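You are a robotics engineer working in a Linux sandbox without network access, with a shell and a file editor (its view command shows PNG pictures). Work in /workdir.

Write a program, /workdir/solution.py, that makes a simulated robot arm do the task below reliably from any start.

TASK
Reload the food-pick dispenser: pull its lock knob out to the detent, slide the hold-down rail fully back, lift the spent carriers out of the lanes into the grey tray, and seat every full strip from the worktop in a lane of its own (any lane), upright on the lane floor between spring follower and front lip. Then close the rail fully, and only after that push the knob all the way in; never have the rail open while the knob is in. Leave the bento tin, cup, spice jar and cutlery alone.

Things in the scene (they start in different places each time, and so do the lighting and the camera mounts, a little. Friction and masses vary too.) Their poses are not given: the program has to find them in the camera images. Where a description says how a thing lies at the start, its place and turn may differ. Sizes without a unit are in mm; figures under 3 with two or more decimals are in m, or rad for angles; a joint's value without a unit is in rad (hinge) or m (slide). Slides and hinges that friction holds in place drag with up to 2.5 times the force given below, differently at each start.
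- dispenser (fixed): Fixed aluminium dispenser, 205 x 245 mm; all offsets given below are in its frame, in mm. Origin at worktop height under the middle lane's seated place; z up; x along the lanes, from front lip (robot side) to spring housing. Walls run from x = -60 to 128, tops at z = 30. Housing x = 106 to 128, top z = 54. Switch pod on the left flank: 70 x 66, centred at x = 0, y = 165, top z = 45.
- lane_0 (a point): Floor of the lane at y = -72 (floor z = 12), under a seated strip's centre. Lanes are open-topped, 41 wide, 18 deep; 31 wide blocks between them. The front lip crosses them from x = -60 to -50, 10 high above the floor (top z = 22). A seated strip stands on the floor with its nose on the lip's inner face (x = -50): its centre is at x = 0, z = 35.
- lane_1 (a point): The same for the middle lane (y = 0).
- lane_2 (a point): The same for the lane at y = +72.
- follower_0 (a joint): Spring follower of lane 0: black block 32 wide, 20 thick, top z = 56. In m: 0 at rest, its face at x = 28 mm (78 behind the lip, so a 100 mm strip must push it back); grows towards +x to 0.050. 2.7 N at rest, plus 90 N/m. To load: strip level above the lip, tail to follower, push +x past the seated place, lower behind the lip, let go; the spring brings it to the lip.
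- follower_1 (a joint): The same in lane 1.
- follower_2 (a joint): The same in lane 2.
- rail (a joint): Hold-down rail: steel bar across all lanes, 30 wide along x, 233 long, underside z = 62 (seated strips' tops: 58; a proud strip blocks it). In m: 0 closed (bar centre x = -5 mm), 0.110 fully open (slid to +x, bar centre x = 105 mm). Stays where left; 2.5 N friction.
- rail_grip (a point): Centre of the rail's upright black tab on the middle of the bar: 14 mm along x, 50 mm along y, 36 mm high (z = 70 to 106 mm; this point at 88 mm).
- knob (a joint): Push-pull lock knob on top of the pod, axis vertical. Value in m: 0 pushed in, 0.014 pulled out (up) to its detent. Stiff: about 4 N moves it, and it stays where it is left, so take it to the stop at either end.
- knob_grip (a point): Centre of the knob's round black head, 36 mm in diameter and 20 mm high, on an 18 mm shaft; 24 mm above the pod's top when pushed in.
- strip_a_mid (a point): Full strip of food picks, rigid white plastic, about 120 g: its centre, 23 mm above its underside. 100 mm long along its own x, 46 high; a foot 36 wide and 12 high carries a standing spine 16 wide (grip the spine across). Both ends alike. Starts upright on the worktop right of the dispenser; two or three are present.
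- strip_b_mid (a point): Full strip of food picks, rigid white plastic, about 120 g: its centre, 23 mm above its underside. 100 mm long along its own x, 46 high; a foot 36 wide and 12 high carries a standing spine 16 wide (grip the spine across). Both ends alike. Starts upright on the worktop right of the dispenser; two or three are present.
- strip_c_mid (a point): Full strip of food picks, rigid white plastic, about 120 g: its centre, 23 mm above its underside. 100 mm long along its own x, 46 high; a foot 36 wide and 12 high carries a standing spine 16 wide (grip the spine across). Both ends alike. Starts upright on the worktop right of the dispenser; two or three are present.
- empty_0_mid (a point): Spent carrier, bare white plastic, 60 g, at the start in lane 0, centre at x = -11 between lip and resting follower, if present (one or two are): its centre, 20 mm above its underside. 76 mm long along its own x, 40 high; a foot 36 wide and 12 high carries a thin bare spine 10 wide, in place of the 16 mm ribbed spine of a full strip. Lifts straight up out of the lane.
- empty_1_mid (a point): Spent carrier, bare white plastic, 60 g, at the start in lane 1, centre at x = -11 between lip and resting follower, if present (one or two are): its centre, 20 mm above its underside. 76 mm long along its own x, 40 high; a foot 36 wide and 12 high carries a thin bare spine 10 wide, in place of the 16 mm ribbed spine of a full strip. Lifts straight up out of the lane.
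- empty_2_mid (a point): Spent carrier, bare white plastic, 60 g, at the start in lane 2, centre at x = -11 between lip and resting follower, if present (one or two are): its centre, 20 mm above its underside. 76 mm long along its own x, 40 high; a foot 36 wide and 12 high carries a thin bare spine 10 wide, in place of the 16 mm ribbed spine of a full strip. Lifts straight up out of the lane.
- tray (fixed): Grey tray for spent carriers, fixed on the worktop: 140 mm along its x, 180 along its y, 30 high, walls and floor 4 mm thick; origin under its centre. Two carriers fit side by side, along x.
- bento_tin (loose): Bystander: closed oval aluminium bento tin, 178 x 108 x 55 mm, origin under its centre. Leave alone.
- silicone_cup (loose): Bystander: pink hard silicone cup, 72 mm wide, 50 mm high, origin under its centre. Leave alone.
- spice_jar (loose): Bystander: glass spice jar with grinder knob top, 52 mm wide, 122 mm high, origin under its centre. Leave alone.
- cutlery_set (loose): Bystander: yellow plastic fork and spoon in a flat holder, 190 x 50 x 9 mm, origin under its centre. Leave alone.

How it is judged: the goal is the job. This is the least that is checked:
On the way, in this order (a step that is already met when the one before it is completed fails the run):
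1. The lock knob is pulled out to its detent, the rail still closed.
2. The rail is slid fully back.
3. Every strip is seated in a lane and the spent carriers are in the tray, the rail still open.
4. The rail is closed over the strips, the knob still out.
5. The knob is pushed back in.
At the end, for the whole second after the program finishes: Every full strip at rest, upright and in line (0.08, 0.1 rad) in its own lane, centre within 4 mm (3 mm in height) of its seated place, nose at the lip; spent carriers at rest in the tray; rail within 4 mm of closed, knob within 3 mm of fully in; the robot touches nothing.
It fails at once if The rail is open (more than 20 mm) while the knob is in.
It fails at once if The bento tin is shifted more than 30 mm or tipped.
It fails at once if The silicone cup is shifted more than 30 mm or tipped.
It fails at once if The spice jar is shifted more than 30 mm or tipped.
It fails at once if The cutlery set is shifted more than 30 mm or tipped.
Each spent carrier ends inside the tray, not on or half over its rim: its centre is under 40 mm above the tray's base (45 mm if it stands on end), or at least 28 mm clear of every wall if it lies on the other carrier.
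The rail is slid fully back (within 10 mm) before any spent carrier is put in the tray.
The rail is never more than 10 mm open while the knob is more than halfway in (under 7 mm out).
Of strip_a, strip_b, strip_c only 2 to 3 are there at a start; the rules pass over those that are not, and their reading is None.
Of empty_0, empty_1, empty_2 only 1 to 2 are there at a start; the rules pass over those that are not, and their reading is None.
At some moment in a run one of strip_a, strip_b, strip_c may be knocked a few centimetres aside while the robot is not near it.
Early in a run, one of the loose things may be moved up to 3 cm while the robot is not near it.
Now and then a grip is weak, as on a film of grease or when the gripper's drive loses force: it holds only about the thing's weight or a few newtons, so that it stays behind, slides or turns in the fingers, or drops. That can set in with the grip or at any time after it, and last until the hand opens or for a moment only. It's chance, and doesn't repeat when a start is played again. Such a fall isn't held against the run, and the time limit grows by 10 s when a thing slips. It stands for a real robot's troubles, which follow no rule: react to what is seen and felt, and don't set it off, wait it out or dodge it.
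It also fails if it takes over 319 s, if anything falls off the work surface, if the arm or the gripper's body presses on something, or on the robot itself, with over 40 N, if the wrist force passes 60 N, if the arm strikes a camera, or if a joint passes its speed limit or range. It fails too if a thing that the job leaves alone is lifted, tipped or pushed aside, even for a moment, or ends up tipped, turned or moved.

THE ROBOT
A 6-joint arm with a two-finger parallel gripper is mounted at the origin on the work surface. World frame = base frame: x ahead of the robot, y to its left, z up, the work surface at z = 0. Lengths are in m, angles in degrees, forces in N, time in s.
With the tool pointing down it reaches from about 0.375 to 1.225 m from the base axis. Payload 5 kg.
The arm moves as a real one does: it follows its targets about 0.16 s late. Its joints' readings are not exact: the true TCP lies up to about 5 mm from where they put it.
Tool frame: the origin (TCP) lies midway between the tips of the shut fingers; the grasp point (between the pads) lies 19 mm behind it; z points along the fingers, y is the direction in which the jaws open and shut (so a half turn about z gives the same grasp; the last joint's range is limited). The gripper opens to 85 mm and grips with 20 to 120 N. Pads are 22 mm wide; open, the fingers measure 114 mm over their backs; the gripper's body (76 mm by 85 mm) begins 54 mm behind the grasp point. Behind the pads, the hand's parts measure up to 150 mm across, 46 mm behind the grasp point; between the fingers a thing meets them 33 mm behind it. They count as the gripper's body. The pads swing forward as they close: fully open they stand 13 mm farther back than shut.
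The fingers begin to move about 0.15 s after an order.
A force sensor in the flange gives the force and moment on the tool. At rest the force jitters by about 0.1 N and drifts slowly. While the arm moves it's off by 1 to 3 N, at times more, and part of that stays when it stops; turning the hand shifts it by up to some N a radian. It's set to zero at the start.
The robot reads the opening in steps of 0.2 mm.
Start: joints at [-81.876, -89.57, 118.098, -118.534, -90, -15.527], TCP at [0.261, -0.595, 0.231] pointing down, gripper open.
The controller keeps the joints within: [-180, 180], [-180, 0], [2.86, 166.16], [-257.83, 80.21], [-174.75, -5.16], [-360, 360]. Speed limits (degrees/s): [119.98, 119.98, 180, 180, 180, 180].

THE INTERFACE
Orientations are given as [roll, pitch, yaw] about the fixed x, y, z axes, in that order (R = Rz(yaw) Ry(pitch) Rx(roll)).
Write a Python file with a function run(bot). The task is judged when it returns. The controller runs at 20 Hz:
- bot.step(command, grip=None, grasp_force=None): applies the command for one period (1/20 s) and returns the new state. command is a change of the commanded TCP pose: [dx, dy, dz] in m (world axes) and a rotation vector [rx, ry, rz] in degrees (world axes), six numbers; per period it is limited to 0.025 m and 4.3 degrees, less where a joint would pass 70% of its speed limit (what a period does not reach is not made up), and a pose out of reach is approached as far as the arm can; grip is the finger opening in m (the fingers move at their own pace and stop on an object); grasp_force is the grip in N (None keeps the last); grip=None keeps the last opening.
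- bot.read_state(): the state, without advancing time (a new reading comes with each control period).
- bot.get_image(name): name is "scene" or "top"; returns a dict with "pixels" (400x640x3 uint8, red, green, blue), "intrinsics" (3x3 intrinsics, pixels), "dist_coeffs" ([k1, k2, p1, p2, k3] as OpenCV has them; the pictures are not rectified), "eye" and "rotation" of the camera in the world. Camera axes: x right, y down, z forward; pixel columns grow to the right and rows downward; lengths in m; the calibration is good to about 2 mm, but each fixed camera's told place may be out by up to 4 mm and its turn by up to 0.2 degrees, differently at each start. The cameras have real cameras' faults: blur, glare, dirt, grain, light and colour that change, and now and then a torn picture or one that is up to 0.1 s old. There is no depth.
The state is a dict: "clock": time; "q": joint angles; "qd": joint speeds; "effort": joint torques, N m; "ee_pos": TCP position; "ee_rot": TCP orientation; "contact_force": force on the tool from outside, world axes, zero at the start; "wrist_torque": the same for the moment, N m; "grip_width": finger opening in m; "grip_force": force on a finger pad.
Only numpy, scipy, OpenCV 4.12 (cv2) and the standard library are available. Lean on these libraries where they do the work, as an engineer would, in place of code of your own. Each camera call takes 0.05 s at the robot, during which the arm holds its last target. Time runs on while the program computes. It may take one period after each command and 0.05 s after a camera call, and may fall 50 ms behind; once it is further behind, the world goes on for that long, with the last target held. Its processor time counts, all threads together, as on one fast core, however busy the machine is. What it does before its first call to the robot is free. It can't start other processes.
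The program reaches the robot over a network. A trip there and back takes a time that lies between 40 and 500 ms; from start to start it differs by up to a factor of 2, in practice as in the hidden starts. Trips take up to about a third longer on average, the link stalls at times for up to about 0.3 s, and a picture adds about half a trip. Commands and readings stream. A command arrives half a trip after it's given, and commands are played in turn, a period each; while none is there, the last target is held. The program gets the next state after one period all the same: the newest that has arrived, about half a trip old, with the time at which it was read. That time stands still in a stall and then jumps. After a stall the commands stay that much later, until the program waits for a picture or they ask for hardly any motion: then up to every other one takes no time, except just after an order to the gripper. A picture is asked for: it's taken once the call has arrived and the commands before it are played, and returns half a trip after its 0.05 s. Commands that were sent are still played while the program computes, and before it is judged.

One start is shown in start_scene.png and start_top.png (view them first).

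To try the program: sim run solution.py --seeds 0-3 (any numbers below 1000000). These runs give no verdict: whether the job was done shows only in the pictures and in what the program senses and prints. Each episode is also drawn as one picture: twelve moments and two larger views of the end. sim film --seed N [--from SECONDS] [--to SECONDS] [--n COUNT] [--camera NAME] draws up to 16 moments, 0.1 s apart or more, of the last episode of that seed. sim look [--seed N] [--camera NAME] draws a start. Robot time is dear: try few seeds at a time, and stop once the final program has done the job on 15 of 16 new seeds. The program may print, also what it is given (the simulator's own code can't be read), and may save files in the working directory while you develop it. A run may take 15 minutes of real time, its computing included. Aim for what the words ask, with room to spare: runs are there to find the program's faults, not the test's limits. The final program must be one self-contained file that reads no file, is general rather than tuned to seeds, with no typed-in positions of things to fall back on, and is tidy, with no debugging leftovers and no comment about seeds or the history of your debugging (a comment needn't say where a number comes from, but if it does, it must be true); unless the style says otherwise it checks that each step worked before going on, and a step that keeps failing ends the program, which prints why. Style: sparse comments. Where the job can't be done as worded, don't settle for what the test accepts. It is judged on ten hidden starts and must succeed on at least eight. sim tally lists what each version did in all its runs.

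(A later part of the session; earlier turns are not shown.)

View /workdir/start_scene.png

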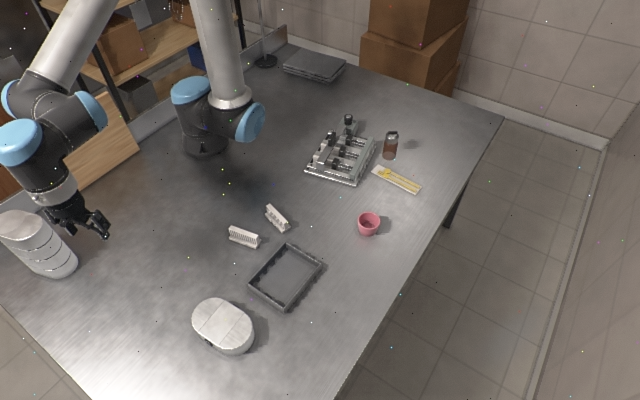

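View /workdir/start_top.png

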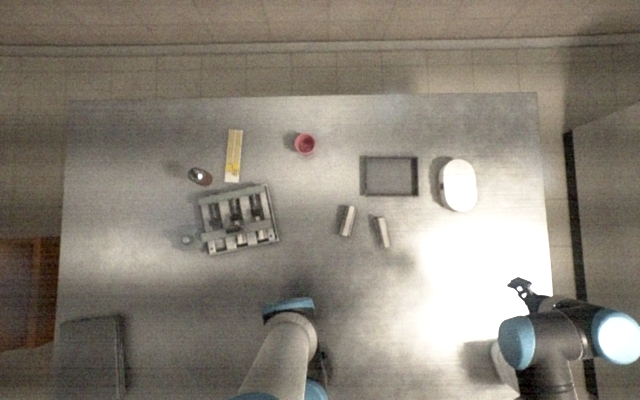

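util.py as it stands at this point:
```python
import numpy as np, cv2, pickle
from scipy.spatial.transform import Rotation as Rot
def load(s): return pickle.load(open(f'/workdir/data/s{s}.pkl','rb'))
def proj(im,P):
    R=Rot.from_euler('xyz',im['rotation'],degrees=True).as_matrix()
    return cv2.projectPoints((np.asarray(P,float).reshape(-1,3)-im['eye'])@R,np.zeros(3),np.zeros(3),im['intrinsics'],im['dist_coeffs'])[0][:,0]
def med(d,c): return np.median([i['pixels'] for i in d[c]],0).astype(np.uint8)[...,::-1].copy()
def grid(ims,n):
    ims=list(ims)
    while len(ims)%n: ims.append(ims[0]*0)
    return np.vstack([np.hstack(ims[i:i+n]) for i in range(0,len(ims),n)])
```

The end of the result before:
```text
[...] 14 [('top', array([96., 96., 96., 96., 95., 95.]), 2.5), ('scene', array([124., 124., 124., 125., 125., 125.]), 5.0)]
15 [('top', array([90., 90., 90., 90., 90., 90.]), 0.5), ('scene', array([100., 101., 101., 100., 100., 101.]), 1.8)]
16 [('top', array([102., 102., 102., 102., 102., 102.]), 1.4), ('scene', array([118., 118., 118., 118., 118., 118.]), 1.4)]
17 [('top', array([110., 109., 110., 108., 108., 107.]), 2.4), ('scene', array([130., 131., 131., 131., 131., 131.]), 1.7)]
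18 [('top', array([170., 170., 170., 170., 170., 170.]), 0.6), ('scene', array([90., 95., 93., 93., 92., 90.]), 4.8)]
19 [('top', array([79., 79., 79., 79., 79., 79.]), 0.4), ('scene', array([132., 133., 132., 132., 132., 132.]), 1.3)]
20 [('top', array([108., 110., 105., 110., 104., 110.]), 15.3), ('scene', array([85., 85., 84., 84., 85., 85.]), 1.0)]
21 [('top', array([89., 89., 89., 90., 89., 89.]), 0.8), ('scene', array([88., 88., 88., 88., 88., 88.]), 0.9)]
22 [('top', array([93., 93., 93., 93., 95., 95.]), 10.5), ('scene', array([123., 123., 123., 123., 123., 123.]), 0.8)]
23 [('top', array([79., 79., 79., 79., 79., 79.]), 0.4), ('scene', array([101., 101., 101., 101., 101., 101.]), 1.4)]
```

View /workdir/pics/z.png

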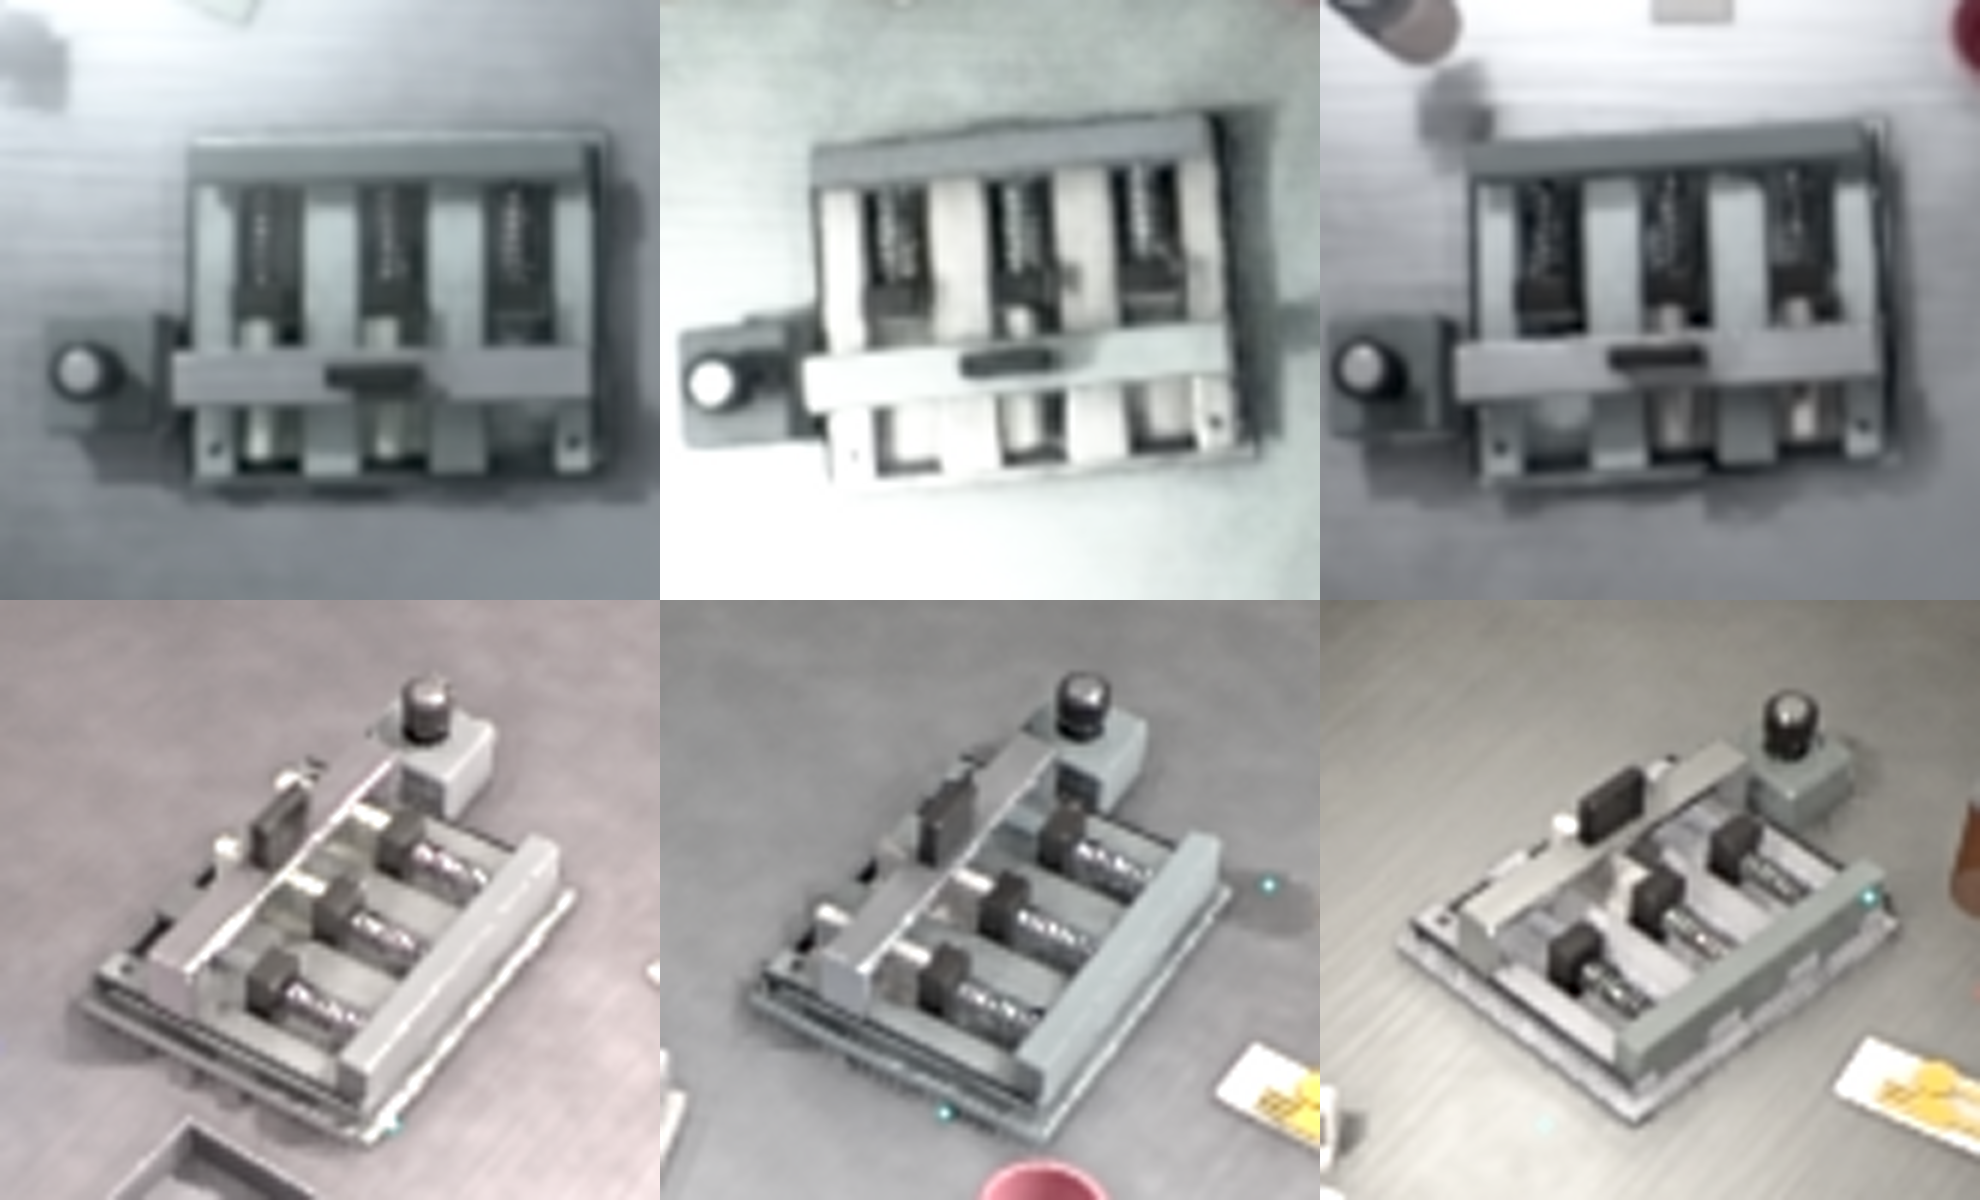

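```bash
cd /workdir; cat > vis.py <<'E'
"""Reload the food-pick dispenser: edge models find the parts, touch refines and checks."""
from collections import namedtuple

import cv2
import numpy as np
from scipy.spatial.transform import Rotation

# Lengths are in mm and angles in degrees; a pose is (x, y, z, yaw).
LANES = (-72.0, 0.0, 72.0)
UP = np.array([0.0, 0.0, 1.0])


def turn(axis, angle):
    return Rotation.from_euler(axis, angle, degrees=True).as_matrix()


def to_world(pose, points):
    return np.asarray(points, float) @ turn("z", pose[3]).T + pose[:3]


def to_local(pose, points):
    return (np.asarray(points, float) - pose[:3]) @ turn("z", pose[3])


def fold(angle, about=0.0):
    """The angle, give or take half turns, that is nearest to `about`."""
    return (angle - about + 90) % 180 - 90 + about


class Shape:
    """A union of boxes (x0, x1, y0, y1, z0, z1), with points sampled along its edges."""

    def __init__(self, boxes, lines=(), spacing=6.0, roll=0.0):
        self.boxes = np.array(boxes, float).reshape(-1, 3, 2)
        lines = [np.array(line, float) for line in lines]
        for box in self.boxes:
            corners = np.stack(np.meshgrid(*box, indexing="ij"), -1)
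            for axis in range(3):
                lines += list(np.moveaxis(corners, axis, 2).reshape(4, 2, 3))
        points, tangents = [], []
        for a, b in lines:
            length = np.linalg.norm(b - a)
            n = max(1, round(length / spacing))
            points += [a + (b - a) * (i + 0.5) / n for i in range(n)]
            tangents += [(b - a) / length] * n
        self.roll = roll
        self.raw = np.array(points)
        self.tilt = turn("x", roll)
        rolled = self.raw @ self.tilt.T
        self.shift = np.zeros(3)
        if roll:
            self.shift = -np.array([0, (rolled[:, 1].min() + rolled[:, 1].max()) / 2, rolled[:, 2].min()])
        self.points = rolled + self.shift
        self.tangents = np.array(tangents) @ self.tilt.T

    def visible(self, pose, eye):
        eye = (to_local(pose, eye) - self.shift) @ self.tilt
        ray = eye - self.raw
        ray = ray / np.linalg.norm(ray, axis=1, keepdims=True) + 1e-9
        cores = self.boxes + [0.2, -0.2]
        t = (cores[None] - self.raw[:, None, :, None]) / ray[:, None, :, None]
        hidden = (t.max(3).min(2) > np.maximum(t.min(3).max(2), 0)).any(1)
        return self.points[~hidden], self.tangents[~hidden]


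def oval(x, y, z, length, width):
    a = np.radians(np.arange(7.5, 368, 15))
    ring = np.c_[x + np.cos(a) * width / 2 + np.sign(np.cos(a)) * (length - width) / 2,
                 y + np.sin(a) * width / 2, np.full(len(a), z)]
    return list(zip(ring[:-1], ring[1:]))


def rail_boxes(travel):
    return [(travel - 20, travel + 10, -116.5, 116.5, 62, 70), (travel - 12, travel + 2, -25, 25, 70, 106)]


FRAME_BOXES = [(-60, 106, a, b, 12, 30) for a, b in ((-112, -92.5), (-51.5, -20.5), (20.5, 51.5), (92.5, 112))]
FRAME_BOXES += [(106, 128, -112, 112, 12, 54), (-35, 35, 132, 198, 0, 45)]
DISPENSER = Shape(FRAME_BOXES + rail_boxes(0) + [(28, 48, y - 16, y + 16, 12, 56) for y in LANES],
                  oval(0, 165, 79, 30, 30), spacing=10)
TRAY = Shape([(-70, -66, -90, 90, 0, 30), (66, 70, -90, 90, 0, 30), (-70, 70, -90, -86, 0, 30),
              (-70, 70, 86, 90, 0, 30), (-66, 66, -86, 86, 0, 4)], spacing=12)
STRIP_BOXES = [(-50, 50, -18, 18, 0, 12), (-50, 50, -8, 8, 12, 46)]
RIBS = [((x, y, 20), (x, y, 38)) for x in (-36, -18, 0, 18, 36) for y in (-8, 8)]
STRIP = Shape(STRIP_BOXES, RIBS)
CARRIER_BOXES = [(-38, 38, -18, 18, 0, 12), (-38, 38, -5, 5, 12, 40)]
CARRIER = Shape(CARRIER_BOXES)
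TIN = Shape([], oval(0, 0, 53, 178, 108), spacing=12)


class View:
    """A picture reduced to its edge directions (as doubled angles, so either contrast counts)."""

    def __init__(self, frames):
        first = frames[0]
        self.eye = np.array(first["eye"]) * 1000
        self.rotation = turn("xyz", first["rotation"])
        self.intrinsics = np.array(first["intrinsics"])
        self.distortion = np.array(first["dist_coeffs"], float)
        self.rgb = np.median([f["pixels"] for f in frames], axis=0).astype(np.float32)
        self.grey = np.log(np.median(self.rgb, axis=2) + 12)
        self.edges = edge_field(self.grey, 0.6)

    def project(self, points):
        c = (points - self.eye) @ self.rotation
        x, y = c[..., 0] / c[..., 2], c[..., 1] / c[..., 2]
        k1, k2, p1, p2, k3 = self.distortion
        r = x * x + y * y
        gain = 1 + r * (k1 + r * (k2 + r * k3))
        u = x * gain + 2 * p1 * x * y + p2 * (r + 2 * x * x)
        v = y * gain + 2 * p2 * x * y + p1 * (r + 2 * y * y)
        k = self.intrinsics
        return np.stack([k[0, 0] * u + k[0, 2], k[1, 1] * v + k[1, 2]], -1).astype(np.float32)

    def sample(self, image, points):
        return cv2.remap(image, self.project(points), None, cv2.INTER_LINEAR, borderMode=cv2.BORDER_REPLICATE)

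    def match(self, shape, poses):
        """Agreement (-1 to 1) of the picture with the shape at each of some neighbouring poses."""
        points, tangents = shape.visible(poses.mean(0), self.eye)
        back = turn("z", -poses[:, 3:])
        world = points @ back + poses[:, None, :3]
        pixels = self.project(world)
        along = self.project(world + tangents @ back) - pixels
        u, v = along[..., 0], along[..., 1]
        length = np.hypot(u, v) + 1e-6
        field = cv2.remap(self.edges, pixels, None, cv2.INTER_LINEAR)
        return ((field[..., 0] * (v * v - u * u) - field[..., 1] * 2 * u * v) / length).sum(1) / length.sum(1)


def edge_field(grey, blur, faint=0.025):
    gx = cv2.Scharr(grey, cv2.CV_32F, 1, 0, scale=1 / 32)
    gy = cv2.Scharr(grey, cv2.CV_32F, 0, 1, scale=1 / 32)
    t = cv2.GaussianBlur(np.dstack([gx * gx - gy * gy, 2 * gx * gy, gx * gx + gy * gy]), (0, 0), blur)
    size = np.sqrt(t[..., 2:]) + 1e-6
    return t[..., :2] / (size * (size + faint))


Match = namedtuple("Match", "score pose shape each")


def refine(views, shape, pose, steps=(2.5, 1.0, 0.4)):
    ticks = np.arange(-2.0, 3.0)
    grid = np.stack(np.meshgrid(ticks, ticks, [0.0], ticks), -1).reshape(-1, 4)
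    grid[:, 3] *= np.degrees(1 / np.abs(shape.points[:, :2]).max())
    for step in steps:
        poses = pose + grid * step
        scores = np.array([view.match(shape, poses) for view in views])
        best = scores.sum(0).argmax()
        pose = poses[best]
    return Match(scores[:, best].mean(), pose, shape, scores[:, best])


def search(views, shape, area, yaws, count=1, z=0.0, allowed=None, cell=4.0):
    """The best places for the shape in an area (x0, x1, y0, y1), best first."""
    pad = int(np.linalg.norm(shape.points[:, :2], axis=1).max() / cell) + 2
    xs, ys = (np.arange(lo - pad * cell, hi + pad * cell, cell) for lo, hi in (area[:2], area[2:]))
    plane = np.stack(np.meshgrid(xs, ys, [z], indexing="ij"), -1)[:, :, 0]
    inner = plane[pad:-pad, pad:-pad]
    rows, cols = inner.shape[:2]
    votes = np.zeros((len(yaws), rows, cols), np.float32)
    for view in views:
        fields = {}
        for vote, yaw in zip(votes, yaws):
            points, tangents = shape.visible(np.r_[inner[rows // 2, cols // 2], yaw], view.eye)
            level = np.abs(tangents[:, 2]) < 0.1
            points, tangents = points[level] @ turn("z", yaw).T, tangents[level] @ turn("z", yaw).T
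            total, layers = np.zeros_like(vote), {}
            for (x, y, h), (u, v, _) in zip(points.tolist(), tangents.tolist()):
                h, a, b = round(h), round(u * u - v * v, 2), round(-2 * u * v, 2)
                if h not in fields:
                    fields[h] = edge_field(view.sample(view.grey, plane + h * UP), 0.6)
                if (h, a, b) not in layers:
                    layers[h, a, b] = fields[h][..., 0] * a + fields[h][..., 1] * b
                i, j = pad + round(x / cell), pad + round(y / cell)
                total += layers[h, a, b][i:i + rows, j:j + cols]
            vote += total / len(points)
    best = votes.max(0)
    if allowed:
        best[~allowed(inner)] = -9
    found = []
    for _ in range(count):
        i, j = np.unravel_index(best.argmax(), best.shape)
        found.append(refine(views, shape, np.r_[inner[i, j], yaws[votes[:, i, j].argmax()]]))
        cv2.circle(best, (int(j), int(i)), round(16 / cell), -9, -1)
    return sorted(found, key=lambda m: -m.score)
E
cat > t1.py <<'E'
from util import *
from vis import *
import time,sys
np.set_printoptions(precision=2,suppress=True,linewidth=200)
def draw(v,ms,box,f=2.2):
    x0,x1,y0,y1=box
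    im=cv2.resize(v.rgb[y0:y1,x0:x1,::-1].astype(np.uint8),None,fx=f,fy=f,interpolation=cv2.INTER_CUBIC)
    for m in ms:
        p,_=m.shape.visible(m.pose,v.eye)
        for u in (v.project(to_world(m.pose,p))-[x0,y0]+.5)*f-.5: cv2.circle(im,tuple(np.round(u).astype(int)),0,(0,0,255),-1)
    return im
if __name__=='__main__':
  ims=[]
  for s in range(24):
    d=load(s); t=time.process_time()
    V=[View(d[c][:3]) for c in ('top','scene')]
    A=(300,950,-650,500)
    D=search(V,DISPENSER,A,np.arange(-36,37,3.),3)[0]
    T=search(V,TRAY,A,np.arange(-90,90,5.),3,allowed=lambda p:np.linalg.norm(to_local(D.pose,p)-[34,0,0],axis=-1)>150)[0]
    B=search(V,TIN,A,np.arange(-90,90,10.),3,allowed=lambda p:(np.linalg.norm(to_local(D.pose,p)-[34,0,0],axis=-1)>150)&(np.linalg.norm(to_local(T.pose,p),axis=-1)>110))[0]
    t1=time.process_time()
    def ok(p):
        a=np.abs(to_local(D.pose,p)-[34,35,0]); b=np.abs(to_local(T.pose,p)); c=np.abs(to_local(B.pose,p))
        return ((a[...,0]>115)|(a[...,1]>170))&((b[...,0]>85)|(b[...,1]>105))&(np.hypot(np.maximum(c[...,0]-35,0),c[...,1])>68)
    S=search(V,STRIP,A,np.arange(-90,90,6.),16,allowed=ok)
    K=[]
    for m in S:
        if all((np.abs(to_local(k.pose,m.pose[:3]))[:2]>[70,36]).any() for k in K): K.append(m)
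    print(s,'D',D.pose,D.each,'T',T.pose,T.each,'B',B.each,'t %.1f %.1f'%(t1-t,time.process_time()-t1))
    print('    ',*['%s%s'%(k.pose[:2].astype(int),k.each) for k in K[:5]])
    ims.append(draw(V[0],[D,T,B]+[k for k in K if k.score>.36],(140,500,100,300),1.6))
  cv2.imwrite('pics/z.png',grid(ims[:12],3));cv2.imwrite('pics/z2.png',grid(ims[12:],3))
E
OMP_NUM_THREADS=1 python3 t1.py
```

View /workdir/pics/z.png

```text
0 D [445.5  207.3    0.   -10.96] [0.46 0.35] T [ 645.4  -105.      0.      1.85] [0.63 0.73] B [0.85 0.76] t 1.1 0.2
     [ 496 -207][0.64 0.56] [ 436 -325][0.6  0.54] [ 452 -360][0.5  0.22] [ 642 -207][0.37 0.3 ] [726 303][0.33 0.26]
1 D [492.6  170.     0.    10.74] [0.51 0.39] T [ 693.   -121.4     0.      0.38] [0.6  0.67] B [0.76 0.72] t 1.1 0.2
     [ 376 -276][0.57 0.53] [ 530 -225][0.43 0.57] [644 142][0.37 0.38] [798 158][0.28 0.43] [605 -81][0.39 0.3 ]
2 D [496.4  215.     0.    -9.43] [0.49 0.38] T [ 604.   -103.      0.      4.05] [0.69 0.68] B [0.8 0.8] t 1.0 0.2
     [ 512 -335][0.69 0.62] [ 363 -335][0.67 0.57] [ 590 -205][0.51 0.28] [ 356 -374][0.53 0.24] [816 113][0.38 0.31]
3 D [461.9  133.6    0.     2.22] [0.54 0.42] T [ 586.1  -134.      0.     -1.34] [0.72 0.62] B [0.84 0.84] t 1.0 0.2
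     [ 374 -355][0.68 0.62] [ 357 -241][0.64 0.65] [ 514 -344][0.66 0.59] [ 333 -270][0.5  0.36] [566 -28][0.41 0.3 ]
4 D [513.5  121.     0.    -1.55] [0.51 0.39] T [ 682.1  -166.4     0.      0.38] [0.71 0.59] B [0.85 0.74] t 1.0 0.2
     [ 409 -221][0.64 0.48] [ 525 -250][0.6  0.44] [855 147][0.34 0.48] [ 760 -150][0.37 0.29]
5 D [573.1  183.     0.    -4.84] [0.49 0.41] T [ 674.5  -146.      0.      3.66] [0.59 0.77] B [0.83 0.83] t 1.0 0.2
     [ 570 -295][0.67 0.56] [ 404 -160][0.68 0.51] [ 419 -319][0.65 0.53] [858  76][0.45 0.33]
6 D [441.5   90.6    0.    -2.71] [0.52 0.37] T [ 665.5 -271.5    0.    -2.2] [0.61 0.64] B [0.77 0.71] t 1.0 0.2
     [605 -87][0.61 0.58] [ 423 -355][0.66 0.51] [ 499 -237][0.63 0.52] [778 183][0.38 0.44] [592 102][0.39 0.3 ]
7 D [548.   219.9    0.    -5.88] [0.51 0.4 ] T [556.   -95.3    0.    -3.79] [0.65 0.6 ] B [0.83 0.82] t 1.0 0.2
     [ 399 -247][0.69 0.67] [ 467 -457][0.61 0.67] [ 539 -242][0.72 0.55] [ 528 -207][0.43 0.33] [844 255][0.22 0.46]
8 D [498.6   42.6    0.     6.61] [0.53 0.33] T [ 602.6  -296.5     0.     -1.85] [0.58 0.42] B [0.63 0.8 ] t 1.0 0.2
     [649  27][0.45 0.36] [ 444 -233][0.5  0.29] [ 409 -412][0.47 0.3 ] [955 199][0.35 0.42] [952 283][0.31 0.37]
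9 D [490.5 156.5   0.    6. ] [0.47 0.37] T [ 642.1  -169.6     0.      4.62] [0.6  0.76] B [0.8  0.75] t 1.0 0.2
     [ 395 -457][0.55 0.55] [ 456 -260][0.64 0.4 ] [ 500 -136][0.58 0.44] [ 545 -141][0.35 0.35] [837 209][0.3  0.38]
10 D [568.6  139.1    0.    -4.81] [0.45 0.41] T [ 550.1  -131.9     0.     -1.21] [0.63 0.74] B [0.84 0.8 ] t 1.0 0.2
     [ 562 -318][0.54 0.54] [ 453 -357][0.52 0.49] [ 381 -177][0.51 0.5 ] [862 196][0.24 0.49] [716 112][0.4  0.31]
11 D [570.9  176.5    0.   -10.78] [0.45 0.33] T [ 599. -238.    0.    0.] [0.55 0.53] B [0.36 0.62] t 1.0 0.2
     [ 407 -107][0.38 0.55] [ 399 -248][0.33 0.54] [ 474 -419][0.36 0.45] [950 180][0.2  0.47] [ 680 -280][0.26 0.36]
12 D [445.5  247.5    0.    -7.45] [0.47 0.24] T [ 703.  -103.     0.     4.2] [0.53 0.5 ] B [0.65 0.67] t 1.0 0.2
     [ 543 -178][0.55 0.61] [ 477 -340][0.4  0.59] [838 164][0.23 0.42] [ 674 -275][0.39 0.21]
13 D [452.6   98.6    0.    -5.71] [0.52 0.43] T [ 620.6  -221.4     0.      0.64] [0.63 0.69] B [0.78 0.69] t 1.1 0.2
     [ 374 -285][0.53 0.57] [ 455 -234][0.52 0.55] [ 508 -462][0.45 0.56] [848 218][0.31 0.36] [ 642 -325][0.27 0.4 ]
14 D [568.6  141.     0.     8.57] [0.53 0.41] T [ 575.6  -152.1     0.      0.38] [0.66 0.54] B [0.7  0.61] t 1.0 0.2
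     [430 -93][0.6  0.64] [ 566 -347][0.55 0.68] [ 406 -263][0.56 0.66] [866 224][0.29 0.48]
15 D [482.1  256.1    0.   -10.56] [0.55 0.38] T [685.5  -92.6    0.     4.36] [0.58 0.61] B [0.53 0.72] t 1.0 0.2
     [ 575 -262][0.55 0.62] [ 347 -275][0.56 0.58] [ 530 -178][0.45 0.65] [786 306][0.23 0.43]
16 D [426.1  198.6    0.    -3.29] [0.47 0.28] T [ 686.5 -172.3    0.     0. ] [0.53 0.55] B [0.75 0.68] t 1.0 0.2
     [ 394 -189][0.53 0.62] [ 403 -317][0.49 0.64] [ 551 -295][0.41 0.51]
17 D [533.5   28.1    0.    -2.86] [0.53 0.38] T [ 593.   -225.2     0.      0.64] [0.58 0.72] B [0.79 0.8 ] t 1.0 0.2
     [ 426 -141][0.64 0.41] [ 421 -304][0.6  0.44] [ 600 -118][0.5 0.4] [798 116][0.46 0.21] [ 504 -220][0.27 0.33]
18 D [534.5  127.5    0.    -9.32] [0.48 0.35] T [ 667.4 -253.3    0.     2.2] [0.66 0.64] B [0.79 0.64] t 1.0 0.2
     [530 -81][0.48 0.48] [ 504 -370][0.49 0.45] [ 488 -219][0.5  0.31] [837 152][0.22 0.51] [ 751 -288][0.3  0.34]
19 D [529.4  229.6    0.   -10.45] [0.45 0.38] T [ 688.   -154.      0.      2.77] [0.61 0.66] B [0.76 0.81] t 1.0 0.2
     [468 -56][0.6  0.62] [ 559 -135][0.57 0.53] [ 425 -267][0.48 0.56] [856 207][0.33 0.49] [ 596 -114][0.41 0.34]
20 D [464.6  208.9    0.     0.61] [0.54 0.33] T [ 646.6  -285.5     0.     -0.25] [0.61 0.59] B [0.52 0.73] t 1.0 0.2
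     [ 525 -177][0.62 0.5 ] [ 420 -252][0.45 0.62] [612 173][0.37 0.37] [609 249][0.35 0.37] [ 562 -314][0.43 0.27]
21 D [491.   219.5    0.    -9.72] [0.52 0.36] T [ 676.6 -209.4    0.     0. ] [0.67 0.47] B [0.77 0.72] t 1.0 0.2
     [ 507 -265][0.51 0.56] [ 560 -373][0.54 0.49] [786 260][0.3  0.44]
22 D [537.5  170.4    0.     3.55] [0.56 0.46] T [ 668.4  -216.1     0.     -4.05] [0.62 0.67] B [0.82 0.8 ] t 1.0 0.2
     [ 560 -405][0.62 0.61] [499 -92][0.5 0.6] [879 162][0.34 0.48] [955 192][0.23 0.51]
23 D [481.9  165.4    0.    -2.65] [0.57 0.39] T [ 663.   -136.6     0.     -2.23] [0.61 0.65] B [0.66 0.82] t 1.0 0.2
     [ 357 -412][0.62 0.68] [516 -67][0.56 0.67] [ 499 -342][0.5 0.7] [776 242][0.27 0.44] [ 582 -160][0.38 0.27]
```

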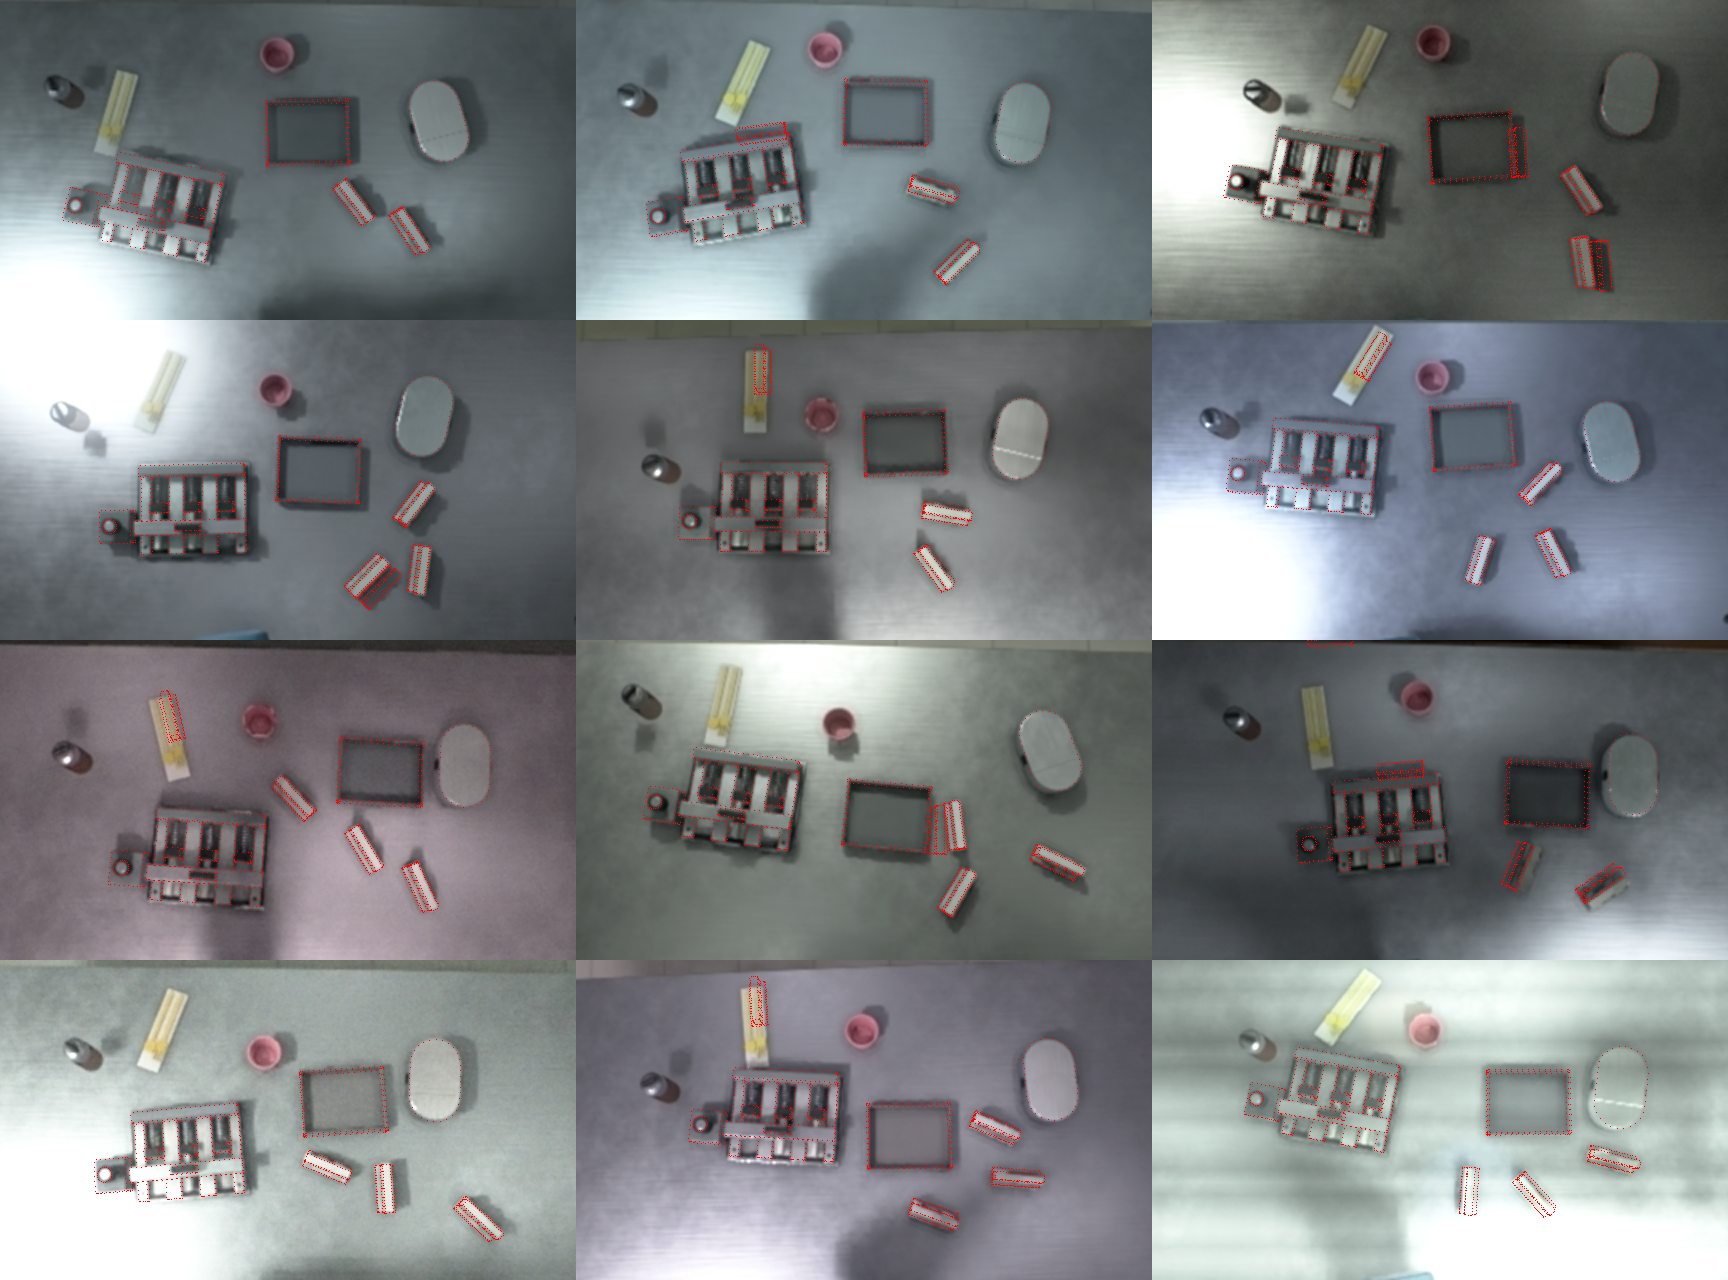

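```bash
cd /workdir; python3 - <<'E'
from util import *
ims=[]
L=[(8,444,-243),(8,400,-420),(18,488,-219),(11,474,-419),(2,512,-335),(17,426,-141),(16,551,-295),(23,357,-412),(12,477,-340),(15,575,-262),(20,420,-252),(7,467,-457)]
for s,x,y in L:
  for c in ('top','scene'):
    d=load(s); u,v=proj(d[c][0],[x/1e3,y/1e3,.02])[0].astype(int); m=np.mean([i['pixels'] for i in d[c]],0)[...,::-1][v-26:v+26,u-26:u+26]
    m=np.clip((m-np.percentile(m,.3))/(np.percentile(m,99.7)-np.percentile(m,.3)),0,1)*255
    ims.append(cv2.resize(m,None,fx=6,fy=6,interpolation=cv2.INTER_CUBIC).clip(0,255).astype(np.uint8))
cv2.imwrite('pics/z.png',grid(ims,6))
E
```

View /workdir/pics/z.png

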